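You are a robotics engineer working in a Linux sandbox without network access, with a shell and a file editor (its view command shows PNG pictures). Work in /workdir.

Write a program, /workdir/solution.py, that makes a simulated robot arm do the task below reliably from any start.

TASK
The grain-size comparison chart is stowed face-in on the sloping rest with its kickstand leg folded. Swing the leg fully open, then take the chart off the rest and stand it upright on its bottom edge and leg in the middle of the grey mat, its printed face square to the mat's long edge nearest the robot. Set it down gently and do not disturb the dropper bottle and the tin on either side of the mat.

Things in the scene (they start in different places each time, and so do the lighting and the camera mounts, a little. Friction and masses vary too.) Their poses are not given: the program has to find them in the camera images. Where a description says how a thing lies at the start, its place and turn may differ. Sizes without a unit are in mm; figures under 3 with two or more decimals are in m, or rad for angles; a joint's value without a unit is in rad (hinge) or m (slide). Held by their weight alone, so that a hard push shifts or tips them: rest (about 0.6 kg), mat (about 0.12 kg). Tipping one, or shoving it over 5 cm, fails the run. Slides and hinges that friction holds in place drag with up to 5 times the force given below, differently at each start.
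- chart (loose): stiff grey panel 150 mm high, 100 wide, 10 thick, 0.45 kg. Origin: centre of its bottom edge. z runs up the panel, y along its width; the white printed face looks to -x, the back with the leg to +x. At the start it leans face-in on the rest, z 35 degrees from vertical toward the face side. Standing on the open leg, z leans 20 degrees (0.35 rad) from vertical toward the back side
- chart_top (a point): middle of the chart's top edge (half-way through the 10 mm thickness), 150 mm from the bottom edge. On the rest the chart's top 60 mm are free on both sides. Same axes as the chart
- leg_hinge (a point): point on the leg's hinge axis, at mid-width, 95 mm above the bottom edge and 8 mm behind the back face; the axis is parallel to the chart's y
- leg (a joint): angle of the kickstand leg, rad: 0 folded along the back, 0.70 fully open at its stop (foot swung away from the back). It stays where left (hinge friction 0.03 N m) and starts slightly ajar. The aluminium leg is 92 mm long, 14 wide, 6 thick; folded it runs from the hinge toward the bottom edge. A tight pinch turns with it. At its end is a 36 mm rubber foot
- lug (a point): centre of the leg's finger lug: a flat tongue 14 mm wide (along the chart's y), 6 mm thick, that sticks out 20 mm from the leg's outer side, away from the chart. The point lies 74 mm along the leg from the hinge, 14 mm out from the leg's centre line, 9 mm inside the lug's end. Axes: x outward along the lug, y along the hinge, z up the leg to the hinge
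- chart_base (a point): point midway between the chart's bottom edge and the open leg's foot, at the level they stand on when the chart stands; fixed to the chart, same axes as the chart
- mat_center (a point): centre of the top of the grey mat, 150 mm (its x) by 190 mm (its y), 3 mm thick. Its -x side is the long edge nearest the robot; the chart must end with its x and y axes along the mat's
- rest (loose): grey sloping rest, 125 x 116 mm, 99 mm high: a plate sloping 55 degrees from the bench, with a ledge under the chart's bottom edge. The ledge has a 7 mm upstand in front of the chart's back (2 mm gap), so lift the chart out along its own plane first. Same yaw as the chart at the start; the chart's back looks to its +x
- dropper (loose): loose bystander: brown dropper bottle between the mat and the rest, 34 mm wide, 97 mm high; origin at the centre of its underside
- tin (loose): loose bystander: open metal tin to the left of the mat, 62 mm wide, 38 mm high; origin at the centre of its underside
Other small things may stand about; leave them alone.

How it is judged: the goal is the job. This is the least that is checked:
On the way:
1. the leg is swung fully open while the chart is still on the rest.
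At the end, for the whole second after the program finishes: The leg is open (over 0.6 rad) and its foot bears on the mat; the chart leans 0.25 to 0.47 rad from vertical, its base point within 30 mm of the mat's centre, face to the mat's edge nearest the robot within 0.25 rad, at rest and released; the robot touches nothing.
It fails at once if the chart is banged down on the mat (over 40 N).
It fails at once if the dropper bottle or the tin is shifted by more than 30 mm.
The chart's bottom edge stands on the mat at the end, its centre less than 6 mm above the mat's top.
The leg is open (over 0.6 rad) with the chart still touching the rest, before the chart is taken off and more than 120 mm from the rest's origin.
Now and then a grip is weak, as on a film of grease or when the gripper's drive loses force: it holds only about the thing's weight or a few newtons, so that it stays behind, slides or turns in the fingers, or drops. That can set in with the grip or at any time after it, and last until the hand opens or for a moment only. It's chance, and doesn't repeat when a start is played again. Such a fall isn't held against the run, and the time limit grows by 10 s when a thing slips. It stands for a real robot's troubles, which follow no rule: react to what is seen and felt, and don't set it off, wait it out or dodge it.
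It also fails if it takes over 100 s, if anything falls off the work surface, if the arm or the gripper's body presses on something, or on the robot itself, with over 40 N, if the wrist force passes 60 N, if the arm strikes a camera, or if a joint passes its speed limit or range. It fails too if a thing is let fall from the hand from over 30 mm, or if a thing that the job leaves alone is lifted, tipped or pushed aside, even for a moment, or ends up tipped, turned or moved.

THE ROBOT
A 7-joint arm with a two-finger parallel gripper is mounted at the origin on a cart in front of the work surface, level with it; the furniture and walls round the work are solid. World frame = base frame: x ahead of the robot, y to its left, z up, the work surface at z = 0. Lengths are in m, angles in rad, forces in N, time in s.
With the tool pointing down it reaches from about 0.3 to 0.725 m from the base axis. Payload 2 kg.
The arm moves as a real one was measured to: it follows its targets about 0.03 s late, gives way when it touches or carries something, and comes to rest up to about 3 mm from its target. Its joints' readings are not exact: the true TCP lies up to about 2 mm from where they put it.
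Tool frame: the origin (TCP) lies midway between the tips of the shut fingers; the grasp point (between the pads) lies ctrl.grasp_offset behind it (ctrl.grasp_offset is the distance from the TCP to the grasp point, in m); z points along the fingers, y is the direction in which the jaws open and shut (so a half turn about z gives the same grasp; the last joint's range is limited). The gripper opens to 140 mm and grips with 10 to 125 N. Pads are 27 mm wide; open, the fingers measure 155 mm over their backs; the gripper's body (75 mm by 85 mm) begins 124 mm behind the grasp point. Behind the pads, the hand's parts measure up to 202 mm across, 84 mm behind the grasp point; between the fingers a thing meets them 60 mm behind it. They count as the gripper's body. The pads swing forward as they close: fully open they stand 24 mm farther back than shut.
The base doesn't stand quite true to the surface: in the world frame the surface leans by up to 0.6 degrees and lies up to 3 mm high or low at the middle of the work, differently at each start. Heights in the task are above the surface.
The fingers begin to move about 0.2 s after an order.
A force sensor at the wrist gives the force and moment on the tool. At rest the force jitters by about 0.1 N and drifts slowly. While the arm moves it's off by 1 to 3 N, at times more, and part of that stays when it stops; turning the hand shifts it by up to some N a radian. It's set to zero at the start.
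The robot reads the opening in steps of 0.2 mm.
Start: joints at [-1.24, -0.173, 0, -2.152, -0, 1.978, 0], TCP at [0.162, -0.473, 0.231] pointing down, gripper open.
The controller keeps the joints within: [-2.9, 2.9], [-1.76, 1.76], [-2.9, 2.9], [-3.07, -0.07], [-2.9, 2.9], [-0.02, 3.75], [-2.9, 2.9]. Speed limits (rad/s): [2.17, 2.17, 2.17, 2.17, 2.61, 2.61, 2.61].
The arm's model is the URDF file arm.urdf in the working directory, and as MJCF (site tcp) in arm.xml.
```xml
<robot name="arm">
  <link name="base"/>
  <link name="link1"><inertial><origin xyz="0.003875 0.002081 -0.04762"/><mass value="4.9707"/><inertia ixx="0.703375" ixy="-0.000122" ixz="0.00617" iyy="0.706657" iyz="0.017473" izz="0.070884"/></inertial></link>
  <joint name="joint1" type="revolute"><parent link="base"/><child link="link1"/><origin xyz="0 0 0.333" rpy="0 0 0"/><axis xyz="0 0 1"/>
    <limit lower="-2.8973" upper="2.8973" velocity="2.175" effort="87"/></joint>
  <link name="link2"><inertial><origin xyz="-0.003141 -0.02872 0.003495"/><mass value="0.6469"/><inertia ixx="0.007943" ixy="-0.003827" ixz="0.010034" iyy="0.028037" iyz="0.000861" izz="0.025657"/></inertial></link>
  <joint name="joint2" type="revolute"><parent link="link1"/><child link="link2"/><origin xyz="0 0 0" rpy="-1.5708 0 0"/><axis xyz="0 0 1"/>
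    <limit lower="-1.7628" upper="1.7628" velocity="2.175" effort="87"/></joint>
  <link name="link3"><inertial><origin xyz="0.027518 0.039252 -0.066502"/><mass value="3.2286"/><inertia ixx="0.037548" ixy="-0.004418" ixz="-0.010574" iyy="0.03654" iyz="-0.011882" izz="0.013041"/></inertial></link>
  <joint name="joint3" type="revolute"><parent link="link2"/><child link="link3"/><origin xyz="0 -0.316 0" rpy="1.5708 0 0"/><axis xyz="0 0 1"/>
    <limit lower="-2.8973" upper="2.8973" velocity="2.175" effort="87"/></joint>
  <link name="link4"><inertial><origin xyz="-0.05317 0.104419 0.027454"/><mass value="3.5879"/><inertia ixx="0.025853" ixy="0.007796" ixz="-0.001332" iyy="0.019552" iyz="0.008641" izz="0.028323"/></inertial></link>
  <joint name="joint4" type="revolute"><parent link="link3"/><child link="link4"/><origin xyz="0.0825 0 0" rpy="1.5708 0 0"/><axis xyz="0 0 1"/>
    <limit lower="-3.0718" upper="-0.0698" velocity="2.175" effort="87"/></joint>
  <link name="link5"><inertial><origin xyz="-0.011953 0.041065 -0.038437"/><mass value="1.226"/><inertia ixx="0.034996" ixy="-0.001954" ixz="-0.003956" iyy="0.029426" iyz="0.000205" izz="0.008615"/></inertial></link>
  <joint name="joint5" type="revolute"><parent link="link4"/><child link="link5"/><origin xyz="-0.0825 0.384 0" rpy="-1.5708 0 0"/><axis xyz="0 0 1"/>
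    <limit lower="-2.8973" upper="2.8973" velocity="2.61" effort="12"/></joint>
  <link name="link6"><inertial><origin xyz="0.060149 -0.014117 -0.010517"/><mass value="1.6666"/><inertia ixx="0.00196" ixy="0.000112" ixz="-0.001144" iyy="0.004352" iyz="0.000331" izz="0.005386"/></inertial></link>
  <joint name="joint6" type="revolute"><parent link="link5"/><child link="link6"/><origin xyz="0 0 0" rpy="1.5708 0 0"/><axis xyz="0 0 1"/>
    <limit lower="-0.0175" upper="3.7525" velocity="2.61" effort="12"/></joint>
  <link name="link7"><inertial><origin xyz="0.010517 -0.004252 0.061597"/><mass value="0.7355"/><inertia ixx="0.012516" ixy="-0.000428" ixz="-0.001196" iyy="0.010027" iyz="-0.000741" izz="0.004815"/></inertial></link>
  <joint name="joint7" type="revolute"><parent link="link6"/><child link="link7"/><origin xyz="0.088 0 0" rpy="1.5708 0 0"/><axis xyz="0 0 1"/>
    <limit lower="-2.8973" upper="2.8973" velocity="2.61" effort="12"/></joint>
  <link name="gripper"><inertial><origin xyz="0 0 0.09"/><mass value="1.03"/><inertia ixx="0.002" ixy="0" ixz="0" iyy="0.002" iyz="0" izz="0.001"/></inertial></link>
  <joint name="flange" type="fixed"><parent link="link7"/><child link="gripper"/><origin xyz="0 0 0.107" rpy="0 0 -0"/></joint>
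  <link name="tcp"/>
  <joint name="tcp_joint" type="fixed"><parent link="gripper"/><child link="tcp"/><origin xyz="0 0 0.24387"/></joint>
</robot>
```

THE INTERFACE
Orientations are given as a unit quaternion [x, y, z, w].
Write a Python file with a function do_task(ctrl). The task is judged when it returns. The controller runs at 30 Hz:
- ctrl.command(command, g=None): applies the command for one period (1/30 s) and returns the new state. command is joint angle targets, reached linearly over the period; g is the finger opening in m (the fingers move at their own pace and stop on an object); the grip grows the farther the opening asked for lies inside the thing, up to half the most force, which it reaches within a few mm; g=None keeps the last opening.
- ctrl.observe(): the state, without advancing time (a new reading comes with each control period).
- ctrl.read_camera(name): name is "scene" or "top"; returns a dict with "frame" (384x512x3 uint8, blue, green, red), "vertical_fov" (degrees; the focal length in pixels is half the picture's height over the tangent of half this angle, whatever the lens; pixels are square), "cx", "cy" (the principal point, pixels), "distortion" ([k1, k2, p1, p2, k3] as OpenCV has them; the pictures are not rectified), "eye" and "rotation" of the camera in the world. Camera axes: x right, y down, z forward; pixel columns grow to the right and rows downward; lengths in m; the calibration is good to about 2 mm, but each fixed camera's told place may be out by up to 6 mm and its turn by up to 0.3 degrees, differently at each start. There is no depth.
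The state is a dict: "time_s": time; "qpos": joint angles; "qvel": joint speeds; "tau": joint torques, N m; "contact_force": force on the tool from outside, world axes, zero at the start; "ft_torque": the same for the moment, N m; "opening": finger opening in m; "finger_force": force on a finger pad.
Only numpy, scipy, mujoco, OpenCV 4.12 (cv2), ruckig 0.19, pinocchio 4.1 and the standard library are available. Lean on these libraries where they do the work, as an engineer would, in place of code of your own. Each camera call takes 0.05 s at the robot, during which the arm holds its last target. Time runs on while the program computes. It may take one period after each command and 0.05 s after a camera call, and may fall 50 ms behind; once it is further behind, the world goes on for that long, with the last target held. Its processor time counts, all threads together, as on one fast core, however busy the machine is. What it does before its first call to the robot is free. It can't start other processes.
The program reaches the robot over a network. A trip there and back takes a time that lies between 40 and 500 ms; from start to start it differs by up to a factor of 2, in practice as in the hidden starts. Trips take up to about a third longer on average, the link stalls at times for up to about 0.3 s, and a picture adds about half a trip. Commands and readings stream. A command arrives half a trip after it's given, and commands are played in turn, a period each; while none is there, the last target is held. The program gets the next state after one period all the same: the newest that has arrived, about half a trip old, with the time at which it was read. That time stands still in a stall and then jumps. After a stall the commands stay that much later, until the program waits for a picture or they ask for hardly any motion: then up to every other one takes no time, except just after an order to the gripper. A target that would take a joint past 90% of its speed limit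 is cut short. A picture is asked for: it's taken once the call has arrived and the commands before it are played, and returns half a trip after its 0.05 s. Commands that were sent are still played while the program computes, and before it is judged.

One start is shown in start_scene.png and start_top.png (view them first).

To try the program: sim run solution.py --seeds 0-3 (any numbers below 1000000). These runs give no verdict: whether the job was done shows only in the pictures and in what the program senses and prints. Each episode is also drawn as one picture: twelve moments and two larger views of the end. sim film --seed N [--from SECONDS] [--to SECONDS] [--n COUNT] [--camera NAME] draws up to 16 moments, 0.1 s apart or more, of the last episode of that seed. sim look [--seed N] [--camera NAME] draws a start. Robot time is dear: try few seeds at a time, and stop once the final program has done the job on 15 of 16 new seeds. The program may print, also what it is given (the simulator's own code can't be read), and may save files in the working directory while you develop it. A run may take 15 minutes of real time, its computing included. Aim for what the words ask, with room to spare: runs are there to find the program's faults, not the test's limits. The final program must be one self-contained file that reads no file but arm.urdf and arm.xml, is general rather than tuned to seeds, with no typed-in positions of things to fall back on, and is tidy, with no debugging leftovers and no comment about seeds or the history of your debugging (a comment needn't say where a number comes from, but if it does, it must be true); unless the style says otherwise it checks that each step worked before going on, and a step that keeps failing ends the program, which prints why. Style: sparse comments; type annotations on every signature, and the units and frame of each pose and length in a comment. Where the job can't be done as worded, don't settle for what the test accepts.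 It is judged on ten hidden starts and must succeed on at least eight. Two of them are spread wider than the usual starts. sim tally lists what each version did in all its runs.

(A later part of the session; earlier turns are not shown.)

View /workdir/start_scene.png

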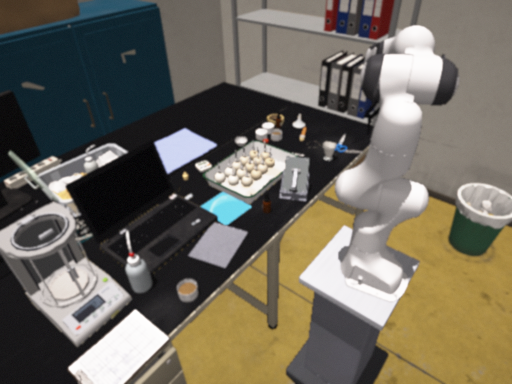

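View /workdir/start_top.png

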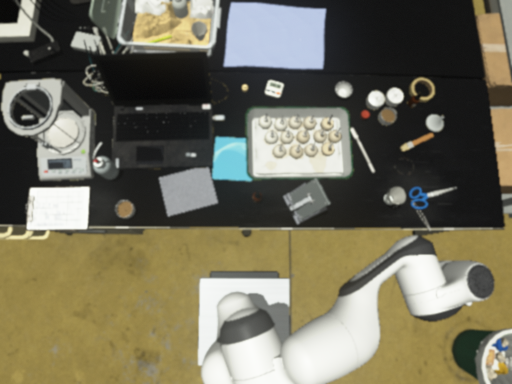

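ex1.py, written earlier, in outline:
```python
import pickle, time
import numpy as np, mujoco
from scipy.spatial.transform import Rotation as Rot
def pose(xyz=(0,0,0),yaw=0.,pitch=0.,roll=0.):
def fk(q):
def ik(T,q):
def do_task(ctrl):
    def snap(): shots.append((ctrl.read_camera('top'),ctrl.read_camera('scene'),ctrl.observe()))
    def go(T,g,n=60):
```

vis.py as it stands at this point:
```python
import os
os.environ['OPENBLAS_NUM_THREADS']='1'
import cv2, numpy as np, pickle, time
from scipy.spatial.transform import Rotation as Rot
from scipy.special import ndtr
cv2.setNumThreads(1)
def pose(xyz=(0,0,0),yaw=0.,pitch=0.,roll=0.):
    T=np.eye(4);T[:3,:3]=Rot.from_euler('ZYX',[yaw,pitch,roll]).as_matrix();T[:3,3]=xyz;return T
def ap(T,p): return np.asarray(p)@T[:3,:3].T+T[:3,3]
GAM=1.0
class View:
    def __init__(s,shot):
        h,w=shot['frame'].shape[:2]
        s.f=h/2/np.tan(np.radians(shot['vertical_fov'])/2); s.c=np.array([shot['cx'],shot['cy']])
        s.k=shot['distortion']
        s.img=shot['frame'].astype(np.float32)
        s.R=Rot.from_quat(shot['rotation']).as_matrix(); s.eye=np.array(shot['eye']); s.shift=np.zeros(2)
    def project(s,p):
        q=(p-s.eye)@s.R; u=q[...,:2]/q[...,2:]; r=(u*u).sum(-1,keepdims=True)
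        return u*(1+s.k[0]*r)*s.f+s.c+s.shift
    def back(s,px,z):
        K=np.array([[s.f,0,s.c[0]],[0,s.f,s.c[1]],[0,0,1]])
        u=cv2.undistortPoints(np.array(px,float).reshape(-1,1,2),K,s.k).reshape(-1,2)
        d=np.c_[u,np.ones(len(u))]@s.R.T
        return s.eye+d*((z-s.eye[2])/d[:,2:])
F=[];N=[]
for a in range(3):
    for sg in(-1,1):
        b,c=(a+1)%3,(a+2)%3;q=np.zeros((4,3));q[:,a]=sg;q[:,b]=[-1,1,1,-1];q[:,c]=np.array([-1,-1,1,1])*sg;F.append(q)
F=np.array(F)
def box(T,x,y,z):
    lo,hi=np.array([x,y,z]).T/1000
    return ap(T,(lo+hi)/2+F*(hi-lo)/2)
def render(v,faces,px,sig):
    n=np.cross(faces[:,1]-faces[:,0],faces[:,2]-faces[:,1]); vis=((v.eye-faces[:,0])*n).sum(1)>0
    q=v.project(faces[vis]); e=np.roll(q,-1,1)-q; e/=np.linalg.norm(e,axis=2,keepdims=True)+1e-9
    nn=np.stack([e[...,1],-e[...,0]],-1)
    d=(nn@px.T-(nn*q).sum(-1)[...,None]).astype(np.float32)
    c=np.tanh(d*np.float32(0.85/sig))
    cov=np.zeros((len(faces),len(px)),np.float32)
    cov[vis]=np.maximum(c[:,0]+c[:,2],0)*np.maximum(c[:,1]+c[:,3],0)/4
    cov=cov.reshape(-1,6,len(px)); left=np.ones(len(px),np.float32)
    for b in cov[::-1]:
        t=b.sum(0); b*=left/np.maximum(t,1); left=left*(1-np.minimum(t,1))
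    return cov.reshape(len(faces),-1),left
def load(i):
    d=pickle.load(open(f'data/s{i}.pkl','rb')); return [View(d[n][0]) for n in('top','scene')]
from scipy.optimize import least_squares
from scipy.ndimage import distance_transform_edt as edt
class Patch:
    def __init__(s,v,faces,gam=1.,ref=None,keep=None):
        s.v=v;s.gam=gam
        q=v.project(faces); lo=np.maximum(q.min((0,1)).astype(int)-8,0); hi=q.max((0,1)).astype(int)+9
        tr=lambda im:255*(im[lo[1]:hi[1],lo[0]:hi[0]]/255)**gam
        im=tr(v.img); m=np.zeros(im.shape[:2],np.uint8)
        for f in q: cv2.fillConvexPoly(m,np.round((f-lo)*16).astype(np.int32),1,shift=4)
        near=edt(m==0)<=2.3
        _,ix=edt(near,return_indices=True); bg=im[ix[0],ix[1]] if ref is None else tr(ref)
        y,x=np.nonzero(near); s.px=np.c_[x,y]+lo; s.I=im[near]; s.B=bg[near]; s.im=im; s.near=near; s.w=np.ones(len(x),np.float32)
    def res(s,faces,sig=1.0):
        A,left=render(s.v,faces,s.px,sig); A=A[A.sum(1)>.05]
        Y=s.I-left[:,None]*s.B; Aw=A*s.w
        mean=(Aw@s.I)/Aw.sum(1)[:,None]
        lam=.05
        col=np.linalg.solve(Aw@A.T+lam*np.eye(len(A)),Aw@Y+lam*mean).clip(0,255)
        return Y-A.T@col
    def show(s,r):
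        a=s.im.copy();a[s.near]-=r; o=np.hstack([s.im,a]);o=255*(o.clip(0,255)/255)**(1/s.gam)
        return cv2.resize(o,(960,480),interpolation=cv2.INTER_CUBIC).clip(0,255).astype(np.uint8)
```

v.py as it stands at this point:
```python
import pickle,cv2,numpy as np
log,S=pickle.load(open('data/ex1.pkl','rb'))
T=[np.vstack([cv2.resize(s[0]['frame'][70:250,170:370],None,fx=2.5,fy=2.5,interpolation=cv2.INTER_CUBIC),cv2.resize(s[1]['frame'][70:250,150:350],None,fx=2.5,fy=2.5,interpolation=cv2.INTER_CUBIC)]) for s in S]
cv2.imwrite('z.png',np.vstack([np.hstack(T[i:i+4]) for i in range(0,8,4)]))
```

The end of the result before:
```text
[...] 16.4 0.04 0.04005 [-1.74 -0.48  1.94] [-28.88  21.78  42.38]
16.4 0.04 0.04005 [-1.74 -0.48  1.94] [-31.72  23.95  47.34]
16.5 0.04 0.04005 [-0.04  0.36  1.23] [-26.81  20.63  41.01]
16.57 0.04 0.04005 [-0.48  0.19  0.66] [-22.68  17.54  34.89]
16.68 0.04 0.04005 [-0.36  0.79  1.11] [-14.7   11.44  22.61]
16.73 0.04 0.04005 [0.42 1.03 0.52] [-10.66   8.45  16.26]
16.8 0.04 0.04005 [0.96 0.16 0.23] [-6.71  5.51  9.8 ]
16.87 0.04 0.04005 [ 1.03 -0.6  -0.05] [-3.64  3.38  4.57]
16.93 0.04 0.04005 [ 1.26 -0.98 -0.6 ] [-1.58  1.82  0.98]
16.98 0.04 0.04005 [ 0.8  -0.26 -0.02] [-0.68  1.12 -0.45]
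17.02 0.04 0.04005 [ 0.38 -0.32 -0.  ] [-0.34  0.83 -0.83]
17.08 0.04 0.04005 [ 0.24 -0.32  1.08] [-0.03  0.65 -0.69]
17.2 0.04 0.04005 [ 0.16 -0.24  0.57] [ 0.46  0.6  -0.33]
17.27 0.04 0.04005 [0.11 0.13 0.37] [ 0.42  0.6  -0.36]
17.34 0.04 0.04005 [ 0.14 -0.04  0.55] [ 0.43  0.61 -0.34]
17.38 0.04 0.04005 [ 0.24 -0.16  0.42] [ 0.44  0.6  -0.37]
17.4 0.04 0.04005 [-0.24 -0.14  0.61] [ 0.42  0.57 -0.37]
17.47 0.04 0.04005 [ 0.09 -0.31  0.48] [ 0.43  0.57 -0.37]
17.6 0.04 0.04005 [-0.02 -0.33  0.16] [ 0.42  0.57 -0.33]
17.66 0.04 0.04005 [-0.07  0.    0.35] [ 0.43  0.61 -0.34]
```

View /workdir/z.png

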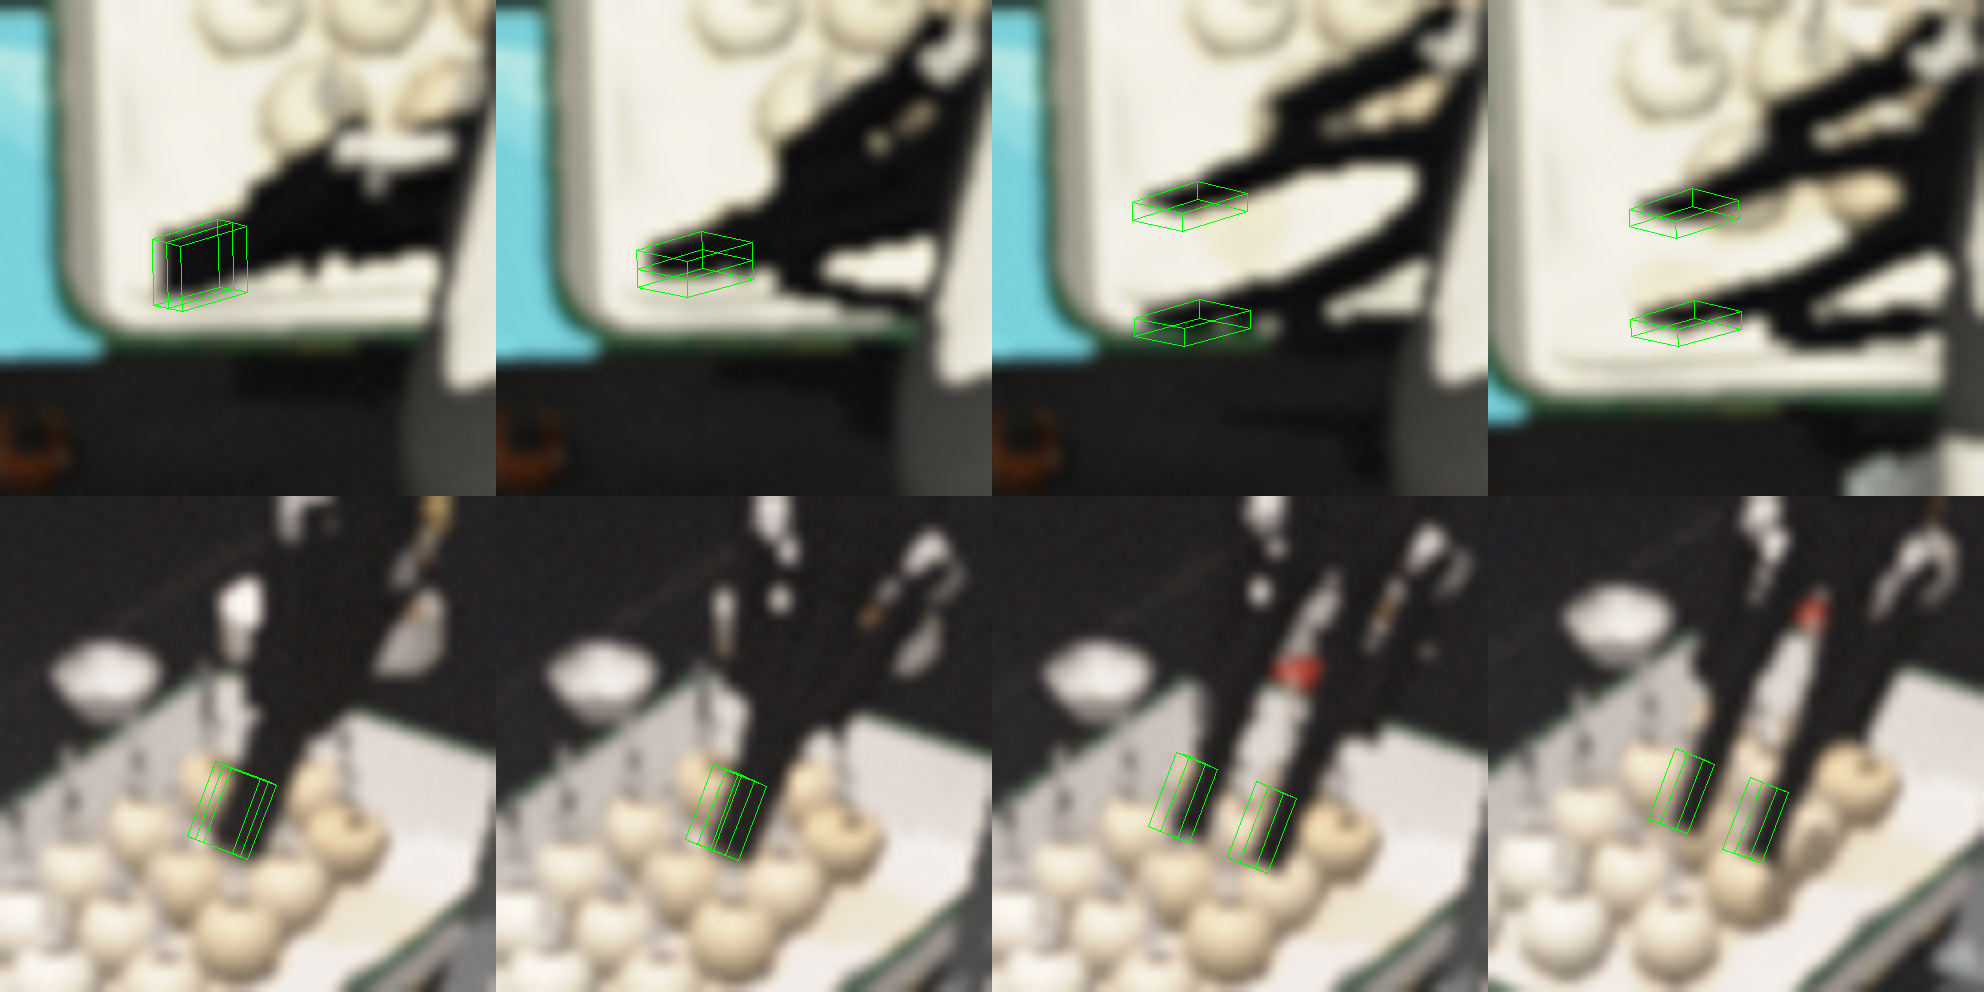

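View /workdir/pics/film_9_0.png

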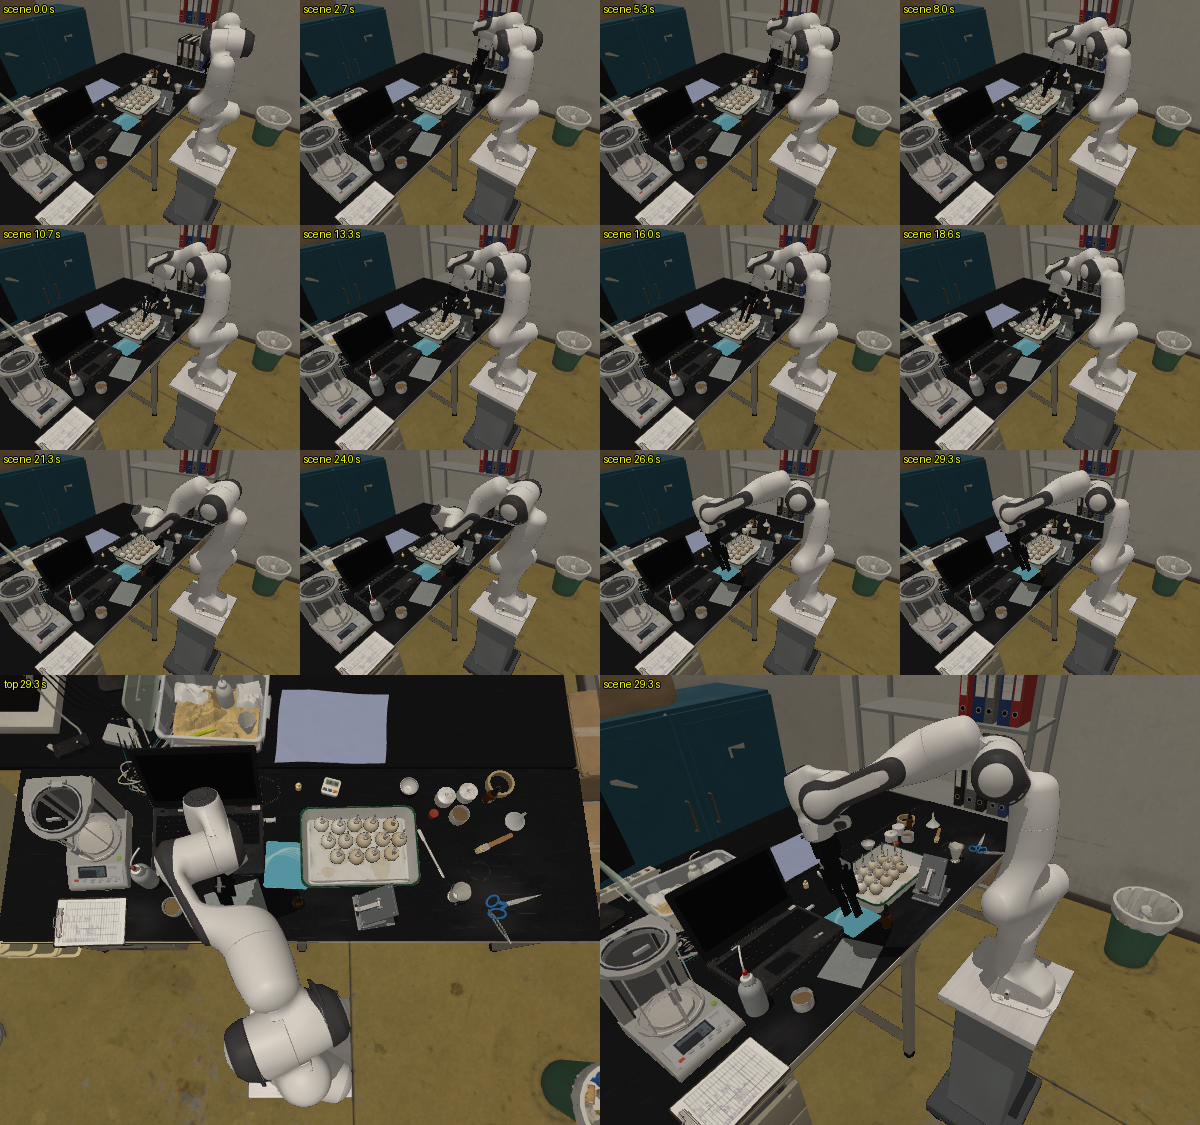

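```bash
cd /workdir; rm -f z1* z2*; cat > solution.py <<'E'
"""Open the chart's kickstand leg on its rest, then stand the chart on the mat.

Lengths are in m, angles in rad, forces in N and times in s unless a comment says otherwise.
A pose is a 4x4 transform; poses and points are in the world frame unless a comment says otherwise.
"""
from __future__ import annotations

from collections import deque
from typing import Any, Callable, NamedTuple, Sequence

import cv2
import mujoco
import numpy as np
import ruckig
from numpy.typing import ArrayLike
from scipy.interpolate import CubicSpline, PchipInterpolator
from scipy.ndimage import distance_transform_edt
from scipy.spatial.transform import Rotation, Slerp

Array = np.ndarray
Path = Callable[[float], Array]  # progress from 0 to 1 -> TCP pose

PERIOD = 1 / 30  # s
REACH = (0.28, 0.72)  # m from the base axis
UP = np.array([0.0, 0.0, 1.0])

CHART_HEIGHT = 0.150  # m
CHART_WEIGHT = 0.45 * 9.81  # N
HINGE = (0.013, 0.0, 0.095)  # m, chart frame
LEG_OPEN = 0.70  # rad
REST_PITCH = -np.radians(35)  # rad about the chart's y, from upright
STAND_PITCH = 0.35  # rad about the chart's y, from upright
LEDGE_HEIGHT = 0.027  # m, origin of the stowed chart above the bench
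STAND_ORIGIN = (-0.039, 0.0, 0.002)  # m, origin of the standing chart from its base point, level axes

LUG_PINCH = (0.005, 0.0, -0.070)  # m, TCP in the leg's frame (origin on the hinge, the lug's axes)
LUG_TILT = 0.5  # rad from vertical, the hand's lean as it takes the lug
TOP_DEPTH = 0.040  # m, TCP below the chart's top edge
GAP = 0.044  # m, finger opening for going round the lug or the panel

GAMMA = 2.2
BLUR = 0.85  # px


class TaskError(Exception):
    """A step failed for good."""


# ---------------------------------------------------------------- geometry

def pose(xyz: ArrayLike = (0, 0, 0), yaw: float = 0.0, pitch: float = 0.0, roll: float = 0.0) -> Array:
    out = np.eye(4)
    out[:3, :3] = Rotation.from_euler("ZYX", [yaw, pitch, roll]).as_matrix()
    out[:3, 3] = xyz
    return out


def apply(frame: Array, points: ArrayLike) -> Array:
    return np.asarray(points) @ frame[:3, :3].T + frame[:3, 3]


def yaw_of(frame: Array) -> float:
    return float(np.arctan2(-frame[0, 1], frame[1, 1]))


def wrap(angle: float) -> float:
    return (angle + np.pi) % (2 * np.pi) - np.pi


def leg_frame(chart: Array, leg: float) -> Array:
    return chart @ pose(HINGE, pitch=-leg)


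def stowed(rest: Array) -> Array:
    """Chart pose on a rest whose frame lies on the bench under the chart's origin."""
    return rest @ pose(UP * LEDGE_HEIGHT, pitch=REST_PITCH)


def standing(base: Array) -> Array:
    """Chart pose when it stands with its base point at the origin of the level frame `base`."""
    return base @ pose(STAND_ORIGIN, pitch=STAND_PITCH)


def through(poses: Sequence[Array]) -> Path:
    """A smooth path through the poses that overshoots none of them."""
    points = np.array([p[:3, 3] for p in poses])
    knots = np.r_[0, np.cumsum(np.linalg.norm(np.diff(points, axis=0), axis=1) + 0.02)]
    knots /= knots[-1]
    curve = PchipInterpolator(knots, points)
    turns = Rotation.from_matrix([p[:3, :3] for p in poses])
    turned = np.r_[0, np.cumsum((turns[1:] * turns[:-1].inv()).magnitude() + 1e-6)]
    progress, slerp = PchipInterpolator(knots, turned), Slerp(turned, turns)

    def path(s: float) -> Array:
        out = np.eye(4)
        out[:3, :3] = slerp(np.clip(progress(s), 0, turned[-1])).as_matrix()
        out[:3, 3] = curve(s)
        return out

    return path


# ---------------------------------------------------------------- shapes

CUBE = np.array([np.roll([[s, -1, -s], [s, 1, -s], [s, 1, s], [s, -1, s]], axis, axis=1)
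                 for axis in range(3) for s in (-1, 1)])


def box(frame: Array, x: ArrayLike, y: ArrayLike, z: ArrayLike) -> Array:
    """World corners (6 faces x 4) of a box given by its extents in mm in `frame`."""
    low, high = np.array([x, y, z]).T / 1000
    return apply(frame, (low + high) / 2 + CUBE * (high - low) / 2)


def chart_boxes(chart: Array, leg: float) -> list[Array]:
    """Panel, hinge, foot, leg and lug: farthest first as seen from the back."""
    frame = leg_frame(chart, leg)
    return [box(chart, (-5, 5), (-50, 50), (0, 150)), box(chart, (5, 17.5), (-17, 17), (90.5, 99.5)),
            box(frame, (-3.5, 3.5), (-18, 18), (-94, -82)), box(frame, (-3, 3), (-7, 7), (-82, 3)),
            box(frame, (3, 23), (-7, 7), (-77, -71))]


def rest_boxes(rest: Array) -> list[Array]:
    """Base, sloping plate, ledge and the two halves of the upstand."""
    slope = stowed(rest)
    return [box(rest, (-103.5, 21.5), (-58, 58), (0, 6)), box(slope, (-14, -5), (-58, 58), (-11, 90)),
            box(slope, (-5, 15), (-58, 58), (-11, 0)), box(slope, (7, 15), (-58, -23), (0, 7)),
            box(slope, (7, 15), (23, 58), (0, 7))]


def stowed_boxes(rest: Array, chart: Array, leg: float) -> list[Array]:
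    stand, parts = rest_boxes(rest), chart_boxes(chart, leg)
    return stand[:3] + parts[:1] + stand[3:] + parts[1:]


# ---------------------------------------------------------------- vision

class View:
    """A picture with its camera model; `shift` (px) corrects the told camera pose."""

    def __init__(self, shot: dict[str, Any], shift: Array) -> None:
        self.frame = shot["frame"]
        self.light = cv2.LUT(self.frame, (np.linspace(0, 1, 256) ** GAMMA).astype(np.float32))
        self.grey = cv2.cvtColor(self.frame, cv2.COLOR_BGR2GRAY).astype(np.float32)
        self.focal = len(self.frame) / 2 / np.tan(np.radians(shot["vertical_fov"]) / 2)
        self.centre = np.array([shot["cx"], shot["cy"]])
        self.distortion = np.asarray(shot["distortion"], float)
        self.eye = np.asarray(shot["eye"], float)
        self.axes = Rotation.from_quat(shot["rotation"]).as_matrix()
        self.shift = shift

    def project(self, points: Array) -> Array:
        # cv2.projectPoints also builds Jacobians, which is too slow for the searches.
        local = (points - self.eye) @ self.axes
        x, y = local[..., 0] / local[..., 2], local[..., 1] / local[..., 2]
        k1, k2, p1, p2, k3 = self.distortion
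        r2 = x * x + y * y
        gain = 1 + r2 * (k1 + r2 * (k2 + r2 * k3)) + 2 * (p1 * y + p2 * x)
        return np.stack([x * gain + p2 * r2, y * gain + p1 * r2], -1) * self.focal + (self.centre + self.shift)

    def sample(self, image: Array, points: Array) -> Array:
        pixels = np.rint(self.project(points)).astype(int)
        return image[pixels[..., 1].clip(0, image.shape[0] - 1), pixels[..., 0].clip(0, image.shape[1] - 1)]

    def order(self, boxes: list[Array], chart: Array) -> list[Array]:
        """Reverse boxes that are sorted for a view of the chart's back if this camera sees its face."""
        return boxes if (self.eye - chart[:3, 3]) @ chart[:3, 0] > 0 else boxes[::-1]

    def render(self, boxes: list[Array], pixels: Array) -> tuple[Array, Array]:
        """Each face's share of each pixel, and the background's share. Later boxes hide earlier ones."""
        faces = np.concatenate(boxes)
        normals = np.cross(faces[:, 1] - faces[:, 0], faces[:, 2] - faces[:, 1])
        seen = ((self.eye - faces[:, 0]) * normals).sum(1) > 0
        corners = self.project(faces[seen])
        edges = np.roll(corners, -1, 1) - corners
        inward = edges[..., ::-1] * (1, -1) / (np.linalg.norm(edges, axis=2, keepdims=True) + 1e-9)
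        lines = np.dstack([inward, -(inward * corners).sum(-1)]).astype(np.float32) * np.float32(0.85 / BLUR)
        side = np.tanh(lines[..., :2] @ pixels.T + lines[..., 2:])
        shares = np.zeros((len(faces), len(pixels)), np.float32)
        shares[seen] = np.maximum(side[:, 0] + side[:, 2], 0) * np.maximum(side[:, 1] + side[:, 3], 0) / 4
        behind = np.ones(len(pixels), np.float32)
        for part in shares.reshape(len(boxes), 6, -1)[::-1]:
            total = part.sum(0)
            part *= behind / np.maximum(total, 1)
            behind *= 1 - np.minimum(total, 1)
        return shares, behind


class Patch:
    """The pixels on and just round a shape, to compare with renderings of it."""

    def __init__(self, view: View, boxes: list[Array]) -> None:
        corners = view.project(np.concatenate(boxes))
        low = np.maximum(corners.min((0, 1)).astype(int) - 6, 0)
        high = corners.max((0, 1)).astype(int) + 7
        crop = view.light[low[1]:high[1], low[0]:high[0]]
        mask = np.zeros(crop.shape[:2], np.uint8)
        for face in corners:
            cv2.fillConvexPoly(mask, np.rint((face - low) * 16).astype(np.int32), 1, shift=4)
        near = distance_transform_edt(mask == 0) <= 2.3
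        rows, cols = distance_transform_edt(near, return_distances=False, return_indices=True)
        self.view = view
        self.pixels = (np.argwhere(near)[:, ::-1] + low).astype(np.float32)
        self.seen, self.background = crop[near], crop[rows, cols][near]
        # Grey levels per unit of light.
        self.scale = 255 / GAMMA * np.maximum(self.seen.mean(1), 0.08) ** (1 / GAMMA - 1)
        self.weight = self.scale

    def residual(self, boxes: list[Array]) -> Array:
        """Weighted misfit per pixel and channel, with each face given its best flat colour."""
        shares, behind = self.view.render(boxes, self.pixels)
        shares = shares[shares.sum(1) > 0.05]
        mean = shares @ self.seen / shares.sum(1, keepdims=True)
        basis = shares * self.weight
        target = (self.seen - behind[:, None] * self.background) * self.weight[:, None]
        ridge = 3000.0
        colours = np.linalg.solve(basis @ basis.T + ridge * np.eye(len(basis)), basis @ target + ridge * mean)
        return target - basis.T @ colours.clip(0, 1.2).astype(np.float32)

    def reweight(self, boxes: list[Array], tolerance: float) -> float:
        """Discount pixels off by over `tolerance` grey levels; returns a robust mean misfit."""
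        error = np.abs(self.residual(boxes)).mean(1) * self.scale / self.weight
        self.weight = self.scale / np.sqrt(1 + (error / tolerance) ** 2)
        return float(np.minimum(error, 30).mean())


def fit(views: Sequence[View], shape: Callable[[Array, View], list[Array]], start: ArrayLike,
        unit: ArrayLike, rounds: int = 10) -> tuple[Array, float]:
    """Fit a shape's parameters to the pictures; a change of `unit` moves the shape by about 1 mm."""
    params, unit = np.array(start, float), np.asarray(unit)
    misfit = np.inf
    for tolerance in np.geomspace(30, 8, rounds).tolist():
        hessian, gradient, misfit = 20.0 * np.eye(len(params)), np.zeros(len(params)), 0.0
        for view in views:
            boxes = shape(params, view)
            patch = Patch(view, boxes)
            misfit += patch.reweight(boxes, tolerance) / len(views)
            error = patch.residual(boxes).ravel()
            slopes = np.array([patch.residual(shape(params + 0.2 * step, view)).ravel() - error
                               for step in np.diag(unit)]) / 0.2
            hessian += slopes @ slopes.T
            gradient += slopes @ error
        params -= unit * np.clip(1.5 * np.linalg.solve(hessian, gradient), -5, 5)
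    return params, misfit


def grid(x: ArrayLike, y: ArrayLike, z: ArrayLike) -> Array:
    return np.stack(np.meshgrid(x, y, z), -1).reshape(-1, 3).astype(float)


def bench_grid(step: float) -> Array:
    """Points on the bench within the arm's reach."""
    points = grid(np.arange(0.2, REACH[1], step), np.arange(-REACH[1], REACH[1], step), 0.0)
    radius = np.linalg.norm(points, axis=1)
    return points[(radius > REACH[0]) & (radius < REACH[1])]


def plain_score(view: View, inside: Array, outside: Array) -> tuple[Array, Array]:
    """Per row of points: how even the inside is and how it differs from the outside; and its grey level."""
    inner = view.sample(view.grey, inside)
    level = np.median(inner, axis=1, keepdims=True)
    contrast = np.minimum(np.abs(view.sample(view.grey, outside) - level), 40).mean(1)
    return (contrast - 2 * np.minimum(np.abs(inner - level), 40).mean(1)) / 40, level


def search(views: Sequence[View], spots: Array, yaws: Array,
           score: Callable[[View, Array, float], Array]) -> tuple[Array, float]:
    """Best level frame at one of the spots: shortlisted in the first view, confirmed in the second."""
    scores = np.array([score(views[0], spots[:, None], yaw) for yaw in yaws])
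    slack = grid(np.linspace(-0.016, 0.016, 9), np.linspace(-0.016, 0.016, 9), 0.0)
    shortlist = zip(*np.unravel_index(np.argsort(scores, axis=None)[-40:], scores.shape))
    best, i, j = max((scores[i, j] + 0.5 * score(views[1], (spots[j] + slack)[:, None], yaws[i]).max(), i, j)
                     for i, j in shortlist)
    return pose(spots[j], yaws[i]), float(best / 1.5)


def find_mat(views: Sequence[View]) -> Array:
    """Pose of the centre of the mat's top, its x away from the robot."""
    inside = grid([-0.062, 0, 0.062], [-0.082, -0.03, 0.03, 0.082], 0.0)  # m, mat frame
    outside = np.r_[grid([-0.087, 0.087], [-0.07, 0, 0.07], 0.0), grid([-0.05, 0, 0.05], [-0.107, 0.107], 0.0)]

    def score(view: View, at: Array, yaw: float) -> Array:
        turn = pose(yaw=yaw)
        return plain_score(view, at + apply(turn, inside), at + apply(turn, outside))[0]

    def shape(p: Array, view: View) -> list[Array]:
        return [box(pose(p[:3], p[3]), (-75, 75), (-95, 95), (-0.1, 0))]

    hsv = cv2.cvtColor(views[0].frame, cv2.COLOR_BGR2HSV)
    greyish = cv2.erode(cv2.inRange(hsv, (0, 0, 60), (180, 85, 255)), np.ones((15, 15), np.uint8))
    spots = bench_grid(0.008)
    spots = spots[views[0].sample(greyish, spots) > 0]
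    if not len(spots):
        raise TaskError("nothing like the mat is in view")
    rough, quality = search(views, spots, np.radians(np.arange(-90, 90, 6)), score)
    if quality < 0.4:
        raise TaskError(f"the mat was not found (match {quality:.2f})")
    p, _ = fit(views, shape, [*rough[:3, 3], yaw_of(rough)], [0.001, 0.001, 0.001, 0.01], rounds=8)
    print(f"mat: {np.round(p, 4)}, match {quality:.2f}")
    return pose(p[:3], p[3])


def spot_rest(views: Sequence[View]) -> Array:
    """Rough frame of the rest, from the bright leg on the chart's plain back."""
    inside = np.r_[grid(0.005, [-0.036, -0.024, 0.024, 0.036], [0.04, 0.07]),  # m, chart frame
                   grid(0.005, [-0.036, 0, 0.036], [0.115, 0.135])]
    outside = np.r_[grid(0.0, [-0.068, 0.068], [0.115, 0.14]), grid(-0.005, [-0.035, 0, 0.035], 0.17)]
    stripe = apply(leg_frame(np.eye(4), 0.12), grid(0.003, 0.0, np.linspace(-0.07, 0, 6)))

    def score(view: View, at: Array, yaw: float) -> Array:
        chart = stowed(pose(yaw=yaw))
        plain, level = plain_score(view, at + apply(chart, inside), at + apply(chart, outside))
        bright = np.clip(view.sample(view.grey, at + apply(chart, stripe)) - level, -40, 40).mean(1) / 40
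        return (plain + bright) / 2

    hsv = cv2.cvtColor(views[0].frame, cv2.COLOR_BGR2HSV)
    greyish = cv2.erode(cv2.inRange(hsv, (0, 0, 45), (180, 85, 200)), np.ones((7, 7), np.uint8))
    greyish = cv2.dilate(greyish, np.ones((23, 23), np.uint8))
    spots = bench_grid(0.006)
    spots = spots[views[0].sample(greyish, spots + UP * LEDGE_HEIGHT) > 0]
    if not len(spots):
        raise TaskError("nothing like the chart is in view")
    rough, quality = search(views, spots, np.radians(np.arange(-180, 180, 8)), score)
    if quality < 0.5:
        raise TaskError(f"the chart was not found on its rest (match {quality:.2f})")
    print(f"rest: match {quality:.2f}")
    return rough


def fit_rest(views: Sequence[View], rough: Array) -> tuple[Array, float]:
    """Frame of the rest with the chart stowed on it, and the leg's angle."""
    def shape(p: Array, view: View) -> list[Array]:
        # p[5] is the sideways disagreement left between the cameras.
        rest = pose(p[:3] + views[1].axes[:, 0] * (p[5] if view is views[1] else -p[5]), p[3])
        return view.order(stowed_boxes(rest, stowed(rest), p[4]), stowed(rest))

    p, misfit = fit(views, shape, [*rough[:3, 3], yaw_of(rough), 0.12, 0.0],
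                    [0.001, 0.001, 0.001, 0.012, 0.012, 0.001], rounds=14)
    print(f"rest: {np.round(p, 4)}, misfit {misfit:.1f}")
    return pose(p[:3], p[3]), float(p[4])


def fit_stowed(views: Sequence[View], rest: Array) -> tuple[Array, Array, float]:
    """Rest frame, chart pose and leg angle, when both may have been nudged."""
    def frames(p: Array) -> tuple[Array, Array]:
        moved = rest @ pose((p[0], p[1], 0), p[2])
        return moved, stowed(moved) @ pose((0, p[3], 0))

    def shape(p: Array, view: View) -> list[Array]:
        moved, chart = frames(p)
        return view.order(stowed_boxes(moved, chart, p[4]), chart)

    starts = [np.array([0, 0, 0, 0, leg]) for leg in np.linspace(0, LEG_OPEN, 11)]
    patches = [Patch(view, shape(starts[-1], view)) for view in views]
    start = min(starts, key=lambda p: sum(np.abs(c.residual(shape(p, c.view))).sum() for c in patches))
    p, misfit = fit(views, shape, start, [0.001, 0.001, 0.012, 0.001, 0.012])
    print(f"stowed: {np.round(p, 4)}, misfit {misfit:.1f}")
    return *frames(p), float(p[4])


def marker_pose(views: Sequence[View], near: Array) -> Array:
    """A TCP pose above the work where both cameras see the dark fingertips against something bright."""
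    spots = grid(np.arange(0.35, 0.62, 0.01), np.arange(-0.3, 0.3, 0.01), [0.19, 0.21, 0.23])
    darkest = np.min([view.sample(cv2.blur(cv2.erode(view.grey, np.ones((9, 9), np.uint8)), (15, 15)), spots)
                      for view in views], axis=0)
    best = np.argmax(darkest - 150 * np.linalg.norm(spots - near, axis=1))
    return pose(spots[best], np.pi / 2, -0.7) @ pose(yaw=-np.pi / 2, roll=np.pi)


def fingertip_shift(view: View, empty: View, tcp: Array) -> tuple[Array, float]:
    """Offset (px) of the shut fingertips from where the camera model puts them, and the match's quality."""
    half, margin, zoom = 7, 6, 8  # px, px, subpixels per px
    u, v = np.rint(view.project(tcp[:3, 3])).astype(int)
    steps = np.arange(-half, half + 1)
    pixels = grid(u + steps, v + steps, 0.0)[:, :2].astype(np.float32)
    template = view.render([box(tcp, (-13.5, 13.5), (-7.5, 7.5), (-90, 0))], pixels)[1].reshape(len(steps), -1)
    window = np.s_[v - half - margin:v + half + margin + 1, u - half - margin:u + half + margin + 1]
    ratio = np.minimum(view.light[window].sum(2) / (empty.light[window].sum(2) + 0.01), 1.2)
    ratio, template = (cv2.resize(a, None, fx=zoom, fy=zoom, interpolation=cv2.INTER_CUBIC)
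                       for a in (ratio, template))
    _, quality, _, corner = cv2.minMaxLoc(cv2.matchTemplate(ratio, template, cv2.TM_CCOEFF_NORMED))
    return np.array(corner) / zoom - margin, quality


# ---------------------------------------------------------------- arm

class Arm:
    """Cartesian motion, gripping and force sensing over the delayed link."""

    def __init__(self, ctrl: Any) -> None:
        self.model = mujoco.MjModel.from_xml_path("arm.xml")
        self.data = mujoco.MjData(self.model)
        self.ctrl = ctrl
        self.state = ctrl.observe()
        self.joints = np.array(self.state["qpos"])
        self.bias = np.zeros(7)  # rad, added to the targets against the arm's standing error
        self.opening = float(self.state["opening"])
        self.delay = 0.5  # s from a command to the reading that shows it
        self.forces: deque[Array] = deque([self.state["contact_force"]], maxlen=6)

    def forward(self, joints: Array) -> Array:
        self.data.qpos[:] = joints
        mujoco.mj_kinematics(self.model, self.data)
        out = np.eye(4)
        out[:3, :3], out[:3, 3] = self.data.site_xmat[0].reshape(3, 3), self.data.site_xpos[0]
        return out

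    def inverse(self, tcp: Array, near: Array, relax: float) -> Array:
        """Joint angles for a pose; the elbow also swings back by the share `relax` towards upright."""
        joints, jacobian = near.copy(), np.zeros((6, 7))
        joints[2] *= 1 - relax
        low, high = self.model.jnt_range.T
        for _ in range(40):
            now = self.forward(joints)
            turn = cv2.Rodrigues(tcp[:3, :3] @ now[:3, :3].T)[0].ravel()
            error = np.r_[tcp[:3, 3] - now[:3, 3], turn]
            if np.abs(error).max() < 2e-5:
                return joints
            mujoco.mj_comPos(self.model, self.data)
            mujoco.mj_jacSite(self.model, self.data, jacobian[:3], jacobian[3:], 0)
            step = jacobian.T @ np.linalg.solve(jacobian @ jacobian.T + 1e-5 * np.eye(6), error)
            joints = np.clip(joints + step * min(1.0, 0.3 / np.abs(step).max()), low + 0.08, high - 0.08)
        raise TaskError(f"the arm cannot reach {np.round(tcp[:3, 3], 3)}")

    def solve(self, path: Path, count: int = 25) -> Array:
        knots, last = [self.joints], path(0.0)
        for s in np.linspace(0, 1, count)[1:]:
            tcp = path(s)
            knots.append(self.inverse(tcp, knots[-1], min(0.5, 12 * np.linalg.norm((tcp - last)[:3, 3]))))
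            last = tcp
        return np.array(knots)

    @property
    def target(self) -> Array:
        return self.forward(self.joints)

    @property
    def tcp(self) -> Array:
        return self.forward(self.state["qpos"])

    def force(self, count: int = 6) -> Array:
        return np.mean(list(self.forces)[-count:], axis=0)

    def step(self) -> None:
        self.state = self.ctrl.command(self.joints + self.bias, self.opening)
        self.forces.append(self.state["contact_force"])

    def wait(self, extra: float = 0.15) -> None:
        """Hold still until the readings have caught up with the commands, plus `extra`."""
        until = self.state["time_s"] + self.delay + extra
        while self.state["time_s"] < until or (
                np.abs(self.state["qvel"]).max() > 0.02 and self.state["time_s"] < until + 1):
            self.step()

    def follow(self, path: Path, speed: float, stop: Callable[[], bool] | None = None) -> bool:
        """Follow a path at up to `speed` (m/s); False if `stop` ended it early."""
        knots = self.solve(path)
        points = np.array([self.forward(q)[:3, 3] for q in knots])
        spans = np.hypot(np.linalg.norm(np.diff(points, axis=0), axis=1) / speed,
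                         np.linalg.norm(np.diff(knots, axis=0), 4, axis=1) / 1.6)
        # Progress is in seconds at full speed.
        progress = np.r_[0, np.cumsum(spans + 1e-6)]
        spline = CubicSpline(progress, knots)
        timer, goal, now = ruckig.Ruckig(1, PERIOD), ruckig.InputParameter(1), ruckig.OutputParameter(1)
        ramp = 0.1 + speed  # s to reach full speed
        goal.target_position = [progress[-1]]
        goal.max_velocity, goal.max_acceleration, goal.max_jerk = [1.0], [1 / ramp], [3 / ramp ** 2]
        stopped = False
        while True:
            result = timer.update(goal, now)
            now.pass_to_input(goal)
            self.joints = spline(min(now.new_position[0], progress[-1]))
            self.step()
            if result != ruckig.Result.Working:
                return not stopped
            if stop and not stopped and stop():
                stopped, goal.control_interface = True, ruckig.ControlInterface.Velocity

    def move(self, *poses: Array, speed: float = 0.45, stop: Callable[[], bool] | None = None) -> bool:
        return self.follow(through([self.target, *poses]), speed, stop)

    def pushed(self, limit: float) -> Callable[[], bool]:
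        """A test for the force having changed by over `limit` from what it is now."""
        before = self.force()
        return lambda: bool(np.linalg.norm(self.force(2) - before) > limit)

    def trim(self) -> None:
        """Take out the error with which the arm has come to rest."""
        self.wait(0.05)
        error = np.clip(self.joints - self.state["qpos"], -0.01, 0.01)
        for _ in range(5):
            self.bias = self.bias + error / 5
            self.step()

    def fingers(self, opening: float, speed: float = 0.2) -> None:
        """Move the fingers at `speed` (m/s) and wait for them."""
        count = int(abs(opening - self.opening) / speed / PERIOD) + 2
        for value in np.linspace(self.opening, opening, count)[1:]:
            self.opening = float(value)
            self.step()
        self.wait(0.35)

    def nearer(self, tcp: Array, then: Array | None = None) -> Array:
        """Of a grasp and its half turn, the one that keeps the last joint nearer the middle of its range."""
        def cost(grasp: Array) -> float:
            frames = [grasp] if then is None else [grasp, then @ grasp]
            return max(abs(wrap(np.arctan2(f[1, 3], f[0, 3]) - np.arctan2(f[1, 0], f[0, 0]))) for f in frames)

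        return min((tcp, tcp @ pose(yaw=np.pi)), key=cost)


# ---------------------------------------------------------------- task

def back_off(tcp: Array, distance: float) -> Array:
    return tcp @ pose((0, 0, -distance))


def at_height(tcp: Array, z: float) -> Array:
    return pose(UP * (z - tcp[2, 3])) @ tcp


class Job:
    def __init__(self, ctrl: Any) -> None:
        self.ctrl = ctrl
        self.arm = Arm(ctrl)
        self.shifts = {"top": np.zeros(2), "scene": np.zeros(2)}  # px

    def look(self) -> list[View]:
        shots = [(self.ctrl.read_camera(name), shift) for name, shift in self.shifts.items()]
        self.arm.step()
        return [View(*shot) for shot in shots]

    def survey(self) -> None:
        arm = self.arm
        self.first = self.look()
        arm.delay = float(np.clip(arm.state["time_s"] / 2.4, 0.1, 0.7))
        print("delay", arm.delay)
        rough = spot_rest(self.first)
        marker = marker_pose(self.first, rough[:3, 3])
        arm.opening = 0.0
        arm.move(at_height(through([arm.target, marker])(0.5), 0.27), marker)
        arm.wait(0.0)
        for view, empty in zip(self.look(), self.first):
            shift, quality = fingertip_shift(view, empty, arm.tcp)
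            print("shift", shift, round(quality, 3), marker[:3, 3])
            before = view.project(rough[:3, 3])
            view.shift += shift
            if empty is self.first[0]:
                rough = pose(-view.axes[:, :2] @ shift / view.focal * view.eye[2] * (1, 1, 0)) @ rough
        self.rest, self.leg = fit_rest(self.first, rough)
        self.chart = stowed(self.rest)
        self.mat = find_mat(self.first)

    def open_leg(self) -> None:
        arm = self.arm
        hinge = leg_frame(self.chart, self.leg)
        pinch = arm.nearer(pose(apply(hinge, LUG_PINCH), yaw_of(self.chart), LUG_TILT - self.leg + 0.1, np.pi))
        above = back_off(pinch, 0.045)
        arm.opening = GAP
        arm.move(at_height(back_off(pinch, 0.1), 0.2), above)
        arm.wait(0.0)
        arm.move(pinch, speed=0.06, stop=arm.pushed(6))
        arm.trim()
        print("pinch", arm.state["time_s"], arm.force())
        arm.fingers(0.010, 0.04)
        print("pinched", arm.state["time_s"], arm.force(), arm.state["opening"], arm.state["finger_force"])
        held = np.linalg.inv(hinge) @ arm.target
        sweep = LEG_OPEN + 0.05 - self.leg
        done = arm.follow(lambda s: leg_frame(self.chart, self.leg + s * sweep) @ held, 0.02, arm.pushed(10))
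        arm.wait()
        print("swung", done, arm.state["time_s"], arm.force(), arm.state["opening"], arm.state["finger_force"])
        arm.fingers(GAP, 0.08)
        arm.move(back_off(arm.target, 0.05), speed=0.2)

    def top_grasp(self) -> Array:
        grasp = self.chart @ pose(UP * (CHART_HEIGHT - TOP_DEPTH), np.pi / 2, roll=np.pi)
        return self.arm.nearer(grasp, standing(self.mat) @ np.linalg.inv(self.chart))

    def run(self) -> None:
        arm = self.arm
        self.survey()
        self.open_leg()
        arm.move(at_height(arm.target, 0.21), back_off(self.top_grasp(), 0.13))
        arm.wait(0.0)
        self.rest, self.chart, self.leg = fit_stowed(self.look(), self.rest)
        grasp = self.top_grasp()
        arm.move(back_off(grasp, 0.055))
        arm.move(grasp, speed=0.06, stop=arm.pushed(6))
        arm.trim()
        empty = arm.force()
        print("grasp", arm.state["time_s"], empty)
        arm.fingers(0.0, 0.04)
        print("grasped", arm.state["time_s"], arm.force(), arm.state["opening"], arm.state["finger_force"])
        held = np.linalg.inv(self.chart) @ grasp
        arm.move(back_off(grasp, 0.02), speed=0.05)
        arm.wait()
        print("lifted", arm.state["time_s"], arm.force() - empty, (arm.tcp - arm.target)[:3, 3])
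        goal = standing(self.mat) @ held
        arm.move(at_height(pose(self.chart[:3, 0] * 0.02) @ arm.target, 0.2),
                 at_height(through([arm.target, goal])(0.2), 0.25),
                 at_height(through([arm.target, goal])(0.85), 0.25), pose(UP * 0.03) @ goal)
        arm.trim()
        self.look()
        arm.wait(0.0)
        loaded = arm.force()
        print("hover", arm.state["time_s"], loaded - empty, arm.state["opening"], arm.state["finger_force"])
        arm.move(pose(UP * 0.008) @ goal, speed=0.02, stop=arm.pushed(3))
        arm.move(pose(UP * -0.01) @ goal, speed=0.005, stop=lambda: arm.force(2)[2] - loaded[2] > 3)
        arm.wait()
        print("down", arm.state["time_s"], arm.force() - empty, (arm.tcp - goal)[:3, 3])
        arm.fingers(GAP, 0.04)
        arm.move(back_off(arm.target, 0.07), speed=0.12)
        arm.move(at_height(arm.target, 0.26), at_height(pose(yaw=-0.8) @ arm.target, 0.3))
        self.look()


def do_task(ctrl: Any) -> None:
    cv2.setNumThreads(1)
    try:
        Job(ctrl).run()
    except TaskError as error:
        print(f"Giving up: {error}")
E
cat > wrap.py <<'E'

import pickle as _pk
_inner = do_task
class _Proxy:
    def __init__(s,c): s.c=c; s.log=[]; s.shots=[]; s.grasp_offset=c.grasp_offset
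    def observe(s): return s.c.observe()
    def command(s,q,g=None):
        st=s.c.command(q,g); s.log.append((np.array(q),g,st)); return st
    def read_camera(s,n):
        r=s.c.read_camera(n); s.shots.append((n,r,s.c.observe())); return r
def do_task(ctrl):
    np.set_printoptions(suppress=True,precision=4)
    p=_Proxy(ctrl)
    try: _inner(p)
    finally:
        name='/workdir/data/r%05d.pkl'%(p.shots[0][1]['eye'][0]*1e7%1e5); print(name)
        _pk.dump((p.log,p.shots),open(name,'wb'))
E
cat > t4.py <<'E'
import os;os.environ['OPENBLAS_NUM_THREADS']='1'
from solution import *
import pickle,time
np.set_printoptions(suppress=True)
for i in range(8):
    d=pickle.load(open(f'data/s{i}.pkl','rb'));V=[View(d[n][0],np.zeros(2)) for n in('top','scene')]
    t=time.time();r=spot_rest(V);t1=time.time();print(r[:3,3],yaw_of(r),marker_pose(V,r[:3,3])[:3,3]);fit_rest(V,r);t2=time.time();find_mat(V);print(t1-t,t2-t1,time.time()-t2)
log,S=pickle.load(open('data/ex1.pkl','rb'))
from ex1 import fk
print(fk(S[2][2]['qpos']),marker_pose(V,r[:3,3]))
for k in (0,1): print(fingertip_shift(View(S[2][k],np.zeros(2)),View(S[0][k],np.zeros(2)),fk(S[2][2]['qpos'])))
E
python3 t4.py
```

```text
rest: match 0.98
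[ 0.44  -0.198  0.   ] 1.4660765716752369 [ 0.51 -0.11  0.19]
rest: [ 0.4294 -0.2049 -0.0065  1.7195  0.1639  0.0055], misfit 7.6
mat: [0.4504 0.2114 0.0014 0.3023], match 0.93
0.628577709197998 0.23765277862548828 0.10165858268737793
rest: match 0.98
[ 0.392 -0.264  0.   ] 2.0245819323134224 [ 0.5  -0.1   0.19]
rest: [ 0.4006 -0.2679  0.0012  2.0424  0.2147 -0.0025], misfit 5.6
mat: [ 0.4364  0.2068  0.0048 -0.2474], match 0.86
0.5515944957733154 0.23521828651428223 0.08097100257873535
rest: match 0.96
[ 0.416 -0.234  0.   ] 1.6057029118347832 [ 0.52 -0.1   0.19]
rest: [ 0.4187 -0.2465 -0.0168  1.6919  0.0379  0.0018], misfit 6.4
mat: [ 0.4421  0.2793 -0.0088  0.0461], match 0.93
0.4189419746398926 0.2112135887145996 0.09048628807067871
rest: match 0.99
[ 0.416 -0.3    0.   ] 1.6057029118347832 [0.42 0.2  0.19]
rest: [ 0.4198 -0.302  -0.0011  1.6856  0.2019 -0.0024], misfit 6.8
mat: [ 0.4463  0.2789  0.0049 -0.0757], match 0.87
0.39268970489501953 0.21326255798339844 0.09747099876403809
rest: match 0.98
[ 0.434 -0.186  0.   ] 1.4660765716752369 [ 0.52 -0.12  0.19]
rest: [ 0.4238 -0.1881  0.0102  1.6189  0.2108 -0.0027], misfit 8.0
mat: [0.4342 0.2345 0.0053 0.2794], match 0.89
0.2476663589477539 0.20742440223693848 0.09331798553466797
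rest: match 0.98
[ 0.446 -0.174  0.   ] 1.4660765716752369 [ 0.52 -0.11  0.19]
rest: [ 0.453  -0.1773  0.0077  1.4026  0.0427 -0.0034], misfit 7.7
mat: [ 0.4322  0.1377 -0.0011 -0.2257], match 0.89
0.2614879608154297 0.21368074417114258 0.09044837951660156
rest: match 0.95
[ 0.422 -0.264  0.   ] 1.4660765716752369 [ 0.5  -0.13  0.19]
rest: [ 0.4306 -0.2667  0.0052  1.5164  0.1233 -0.0031], misfit 7.1
mat: [ 0.4481  0.2108 -0.0013 -0.3108], match 0.85
0.5443730354309082 0.20474958419799805 0.09999608993530273
rest: match 0.99
[ 0.44 -0.21  0.  ] 1.4660765716752369 [0.41 0.2  0.19]
rest: [ 0.4337 -0.2221 -0.01    1.5922  0.1734  0.0032], misfit 6.8
mat: [ 0.4342  0.2513 -0.0076 -0.1125], match 0.93
0.34160733222961426 0.22574925422668457 0.09244465827941895
[[ 0.99999317  0.00162518 -0.00332045  0.49836308]
 [ 0.00338012 -0.7656927   0.64319769 -0.0506713 ]
 [-0.00149713 -0.64320452 -0.76569296  0.19982009]
 [ 0.          0.          0.          1.        ]] [[ 1.          0.          0.          0.41      ]
 [ 0.         -0.76484219  0.64421769  0.2       ]
 [ 0.         -0.64421769 -0.76484219  0.19      ]
 [ 0.          0.          0.          1.        ]]
(array([ 0.5, -1. ]), 0.9974480867385864)
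(array([2.   , 0.875]), 0.9947553277015686)
```

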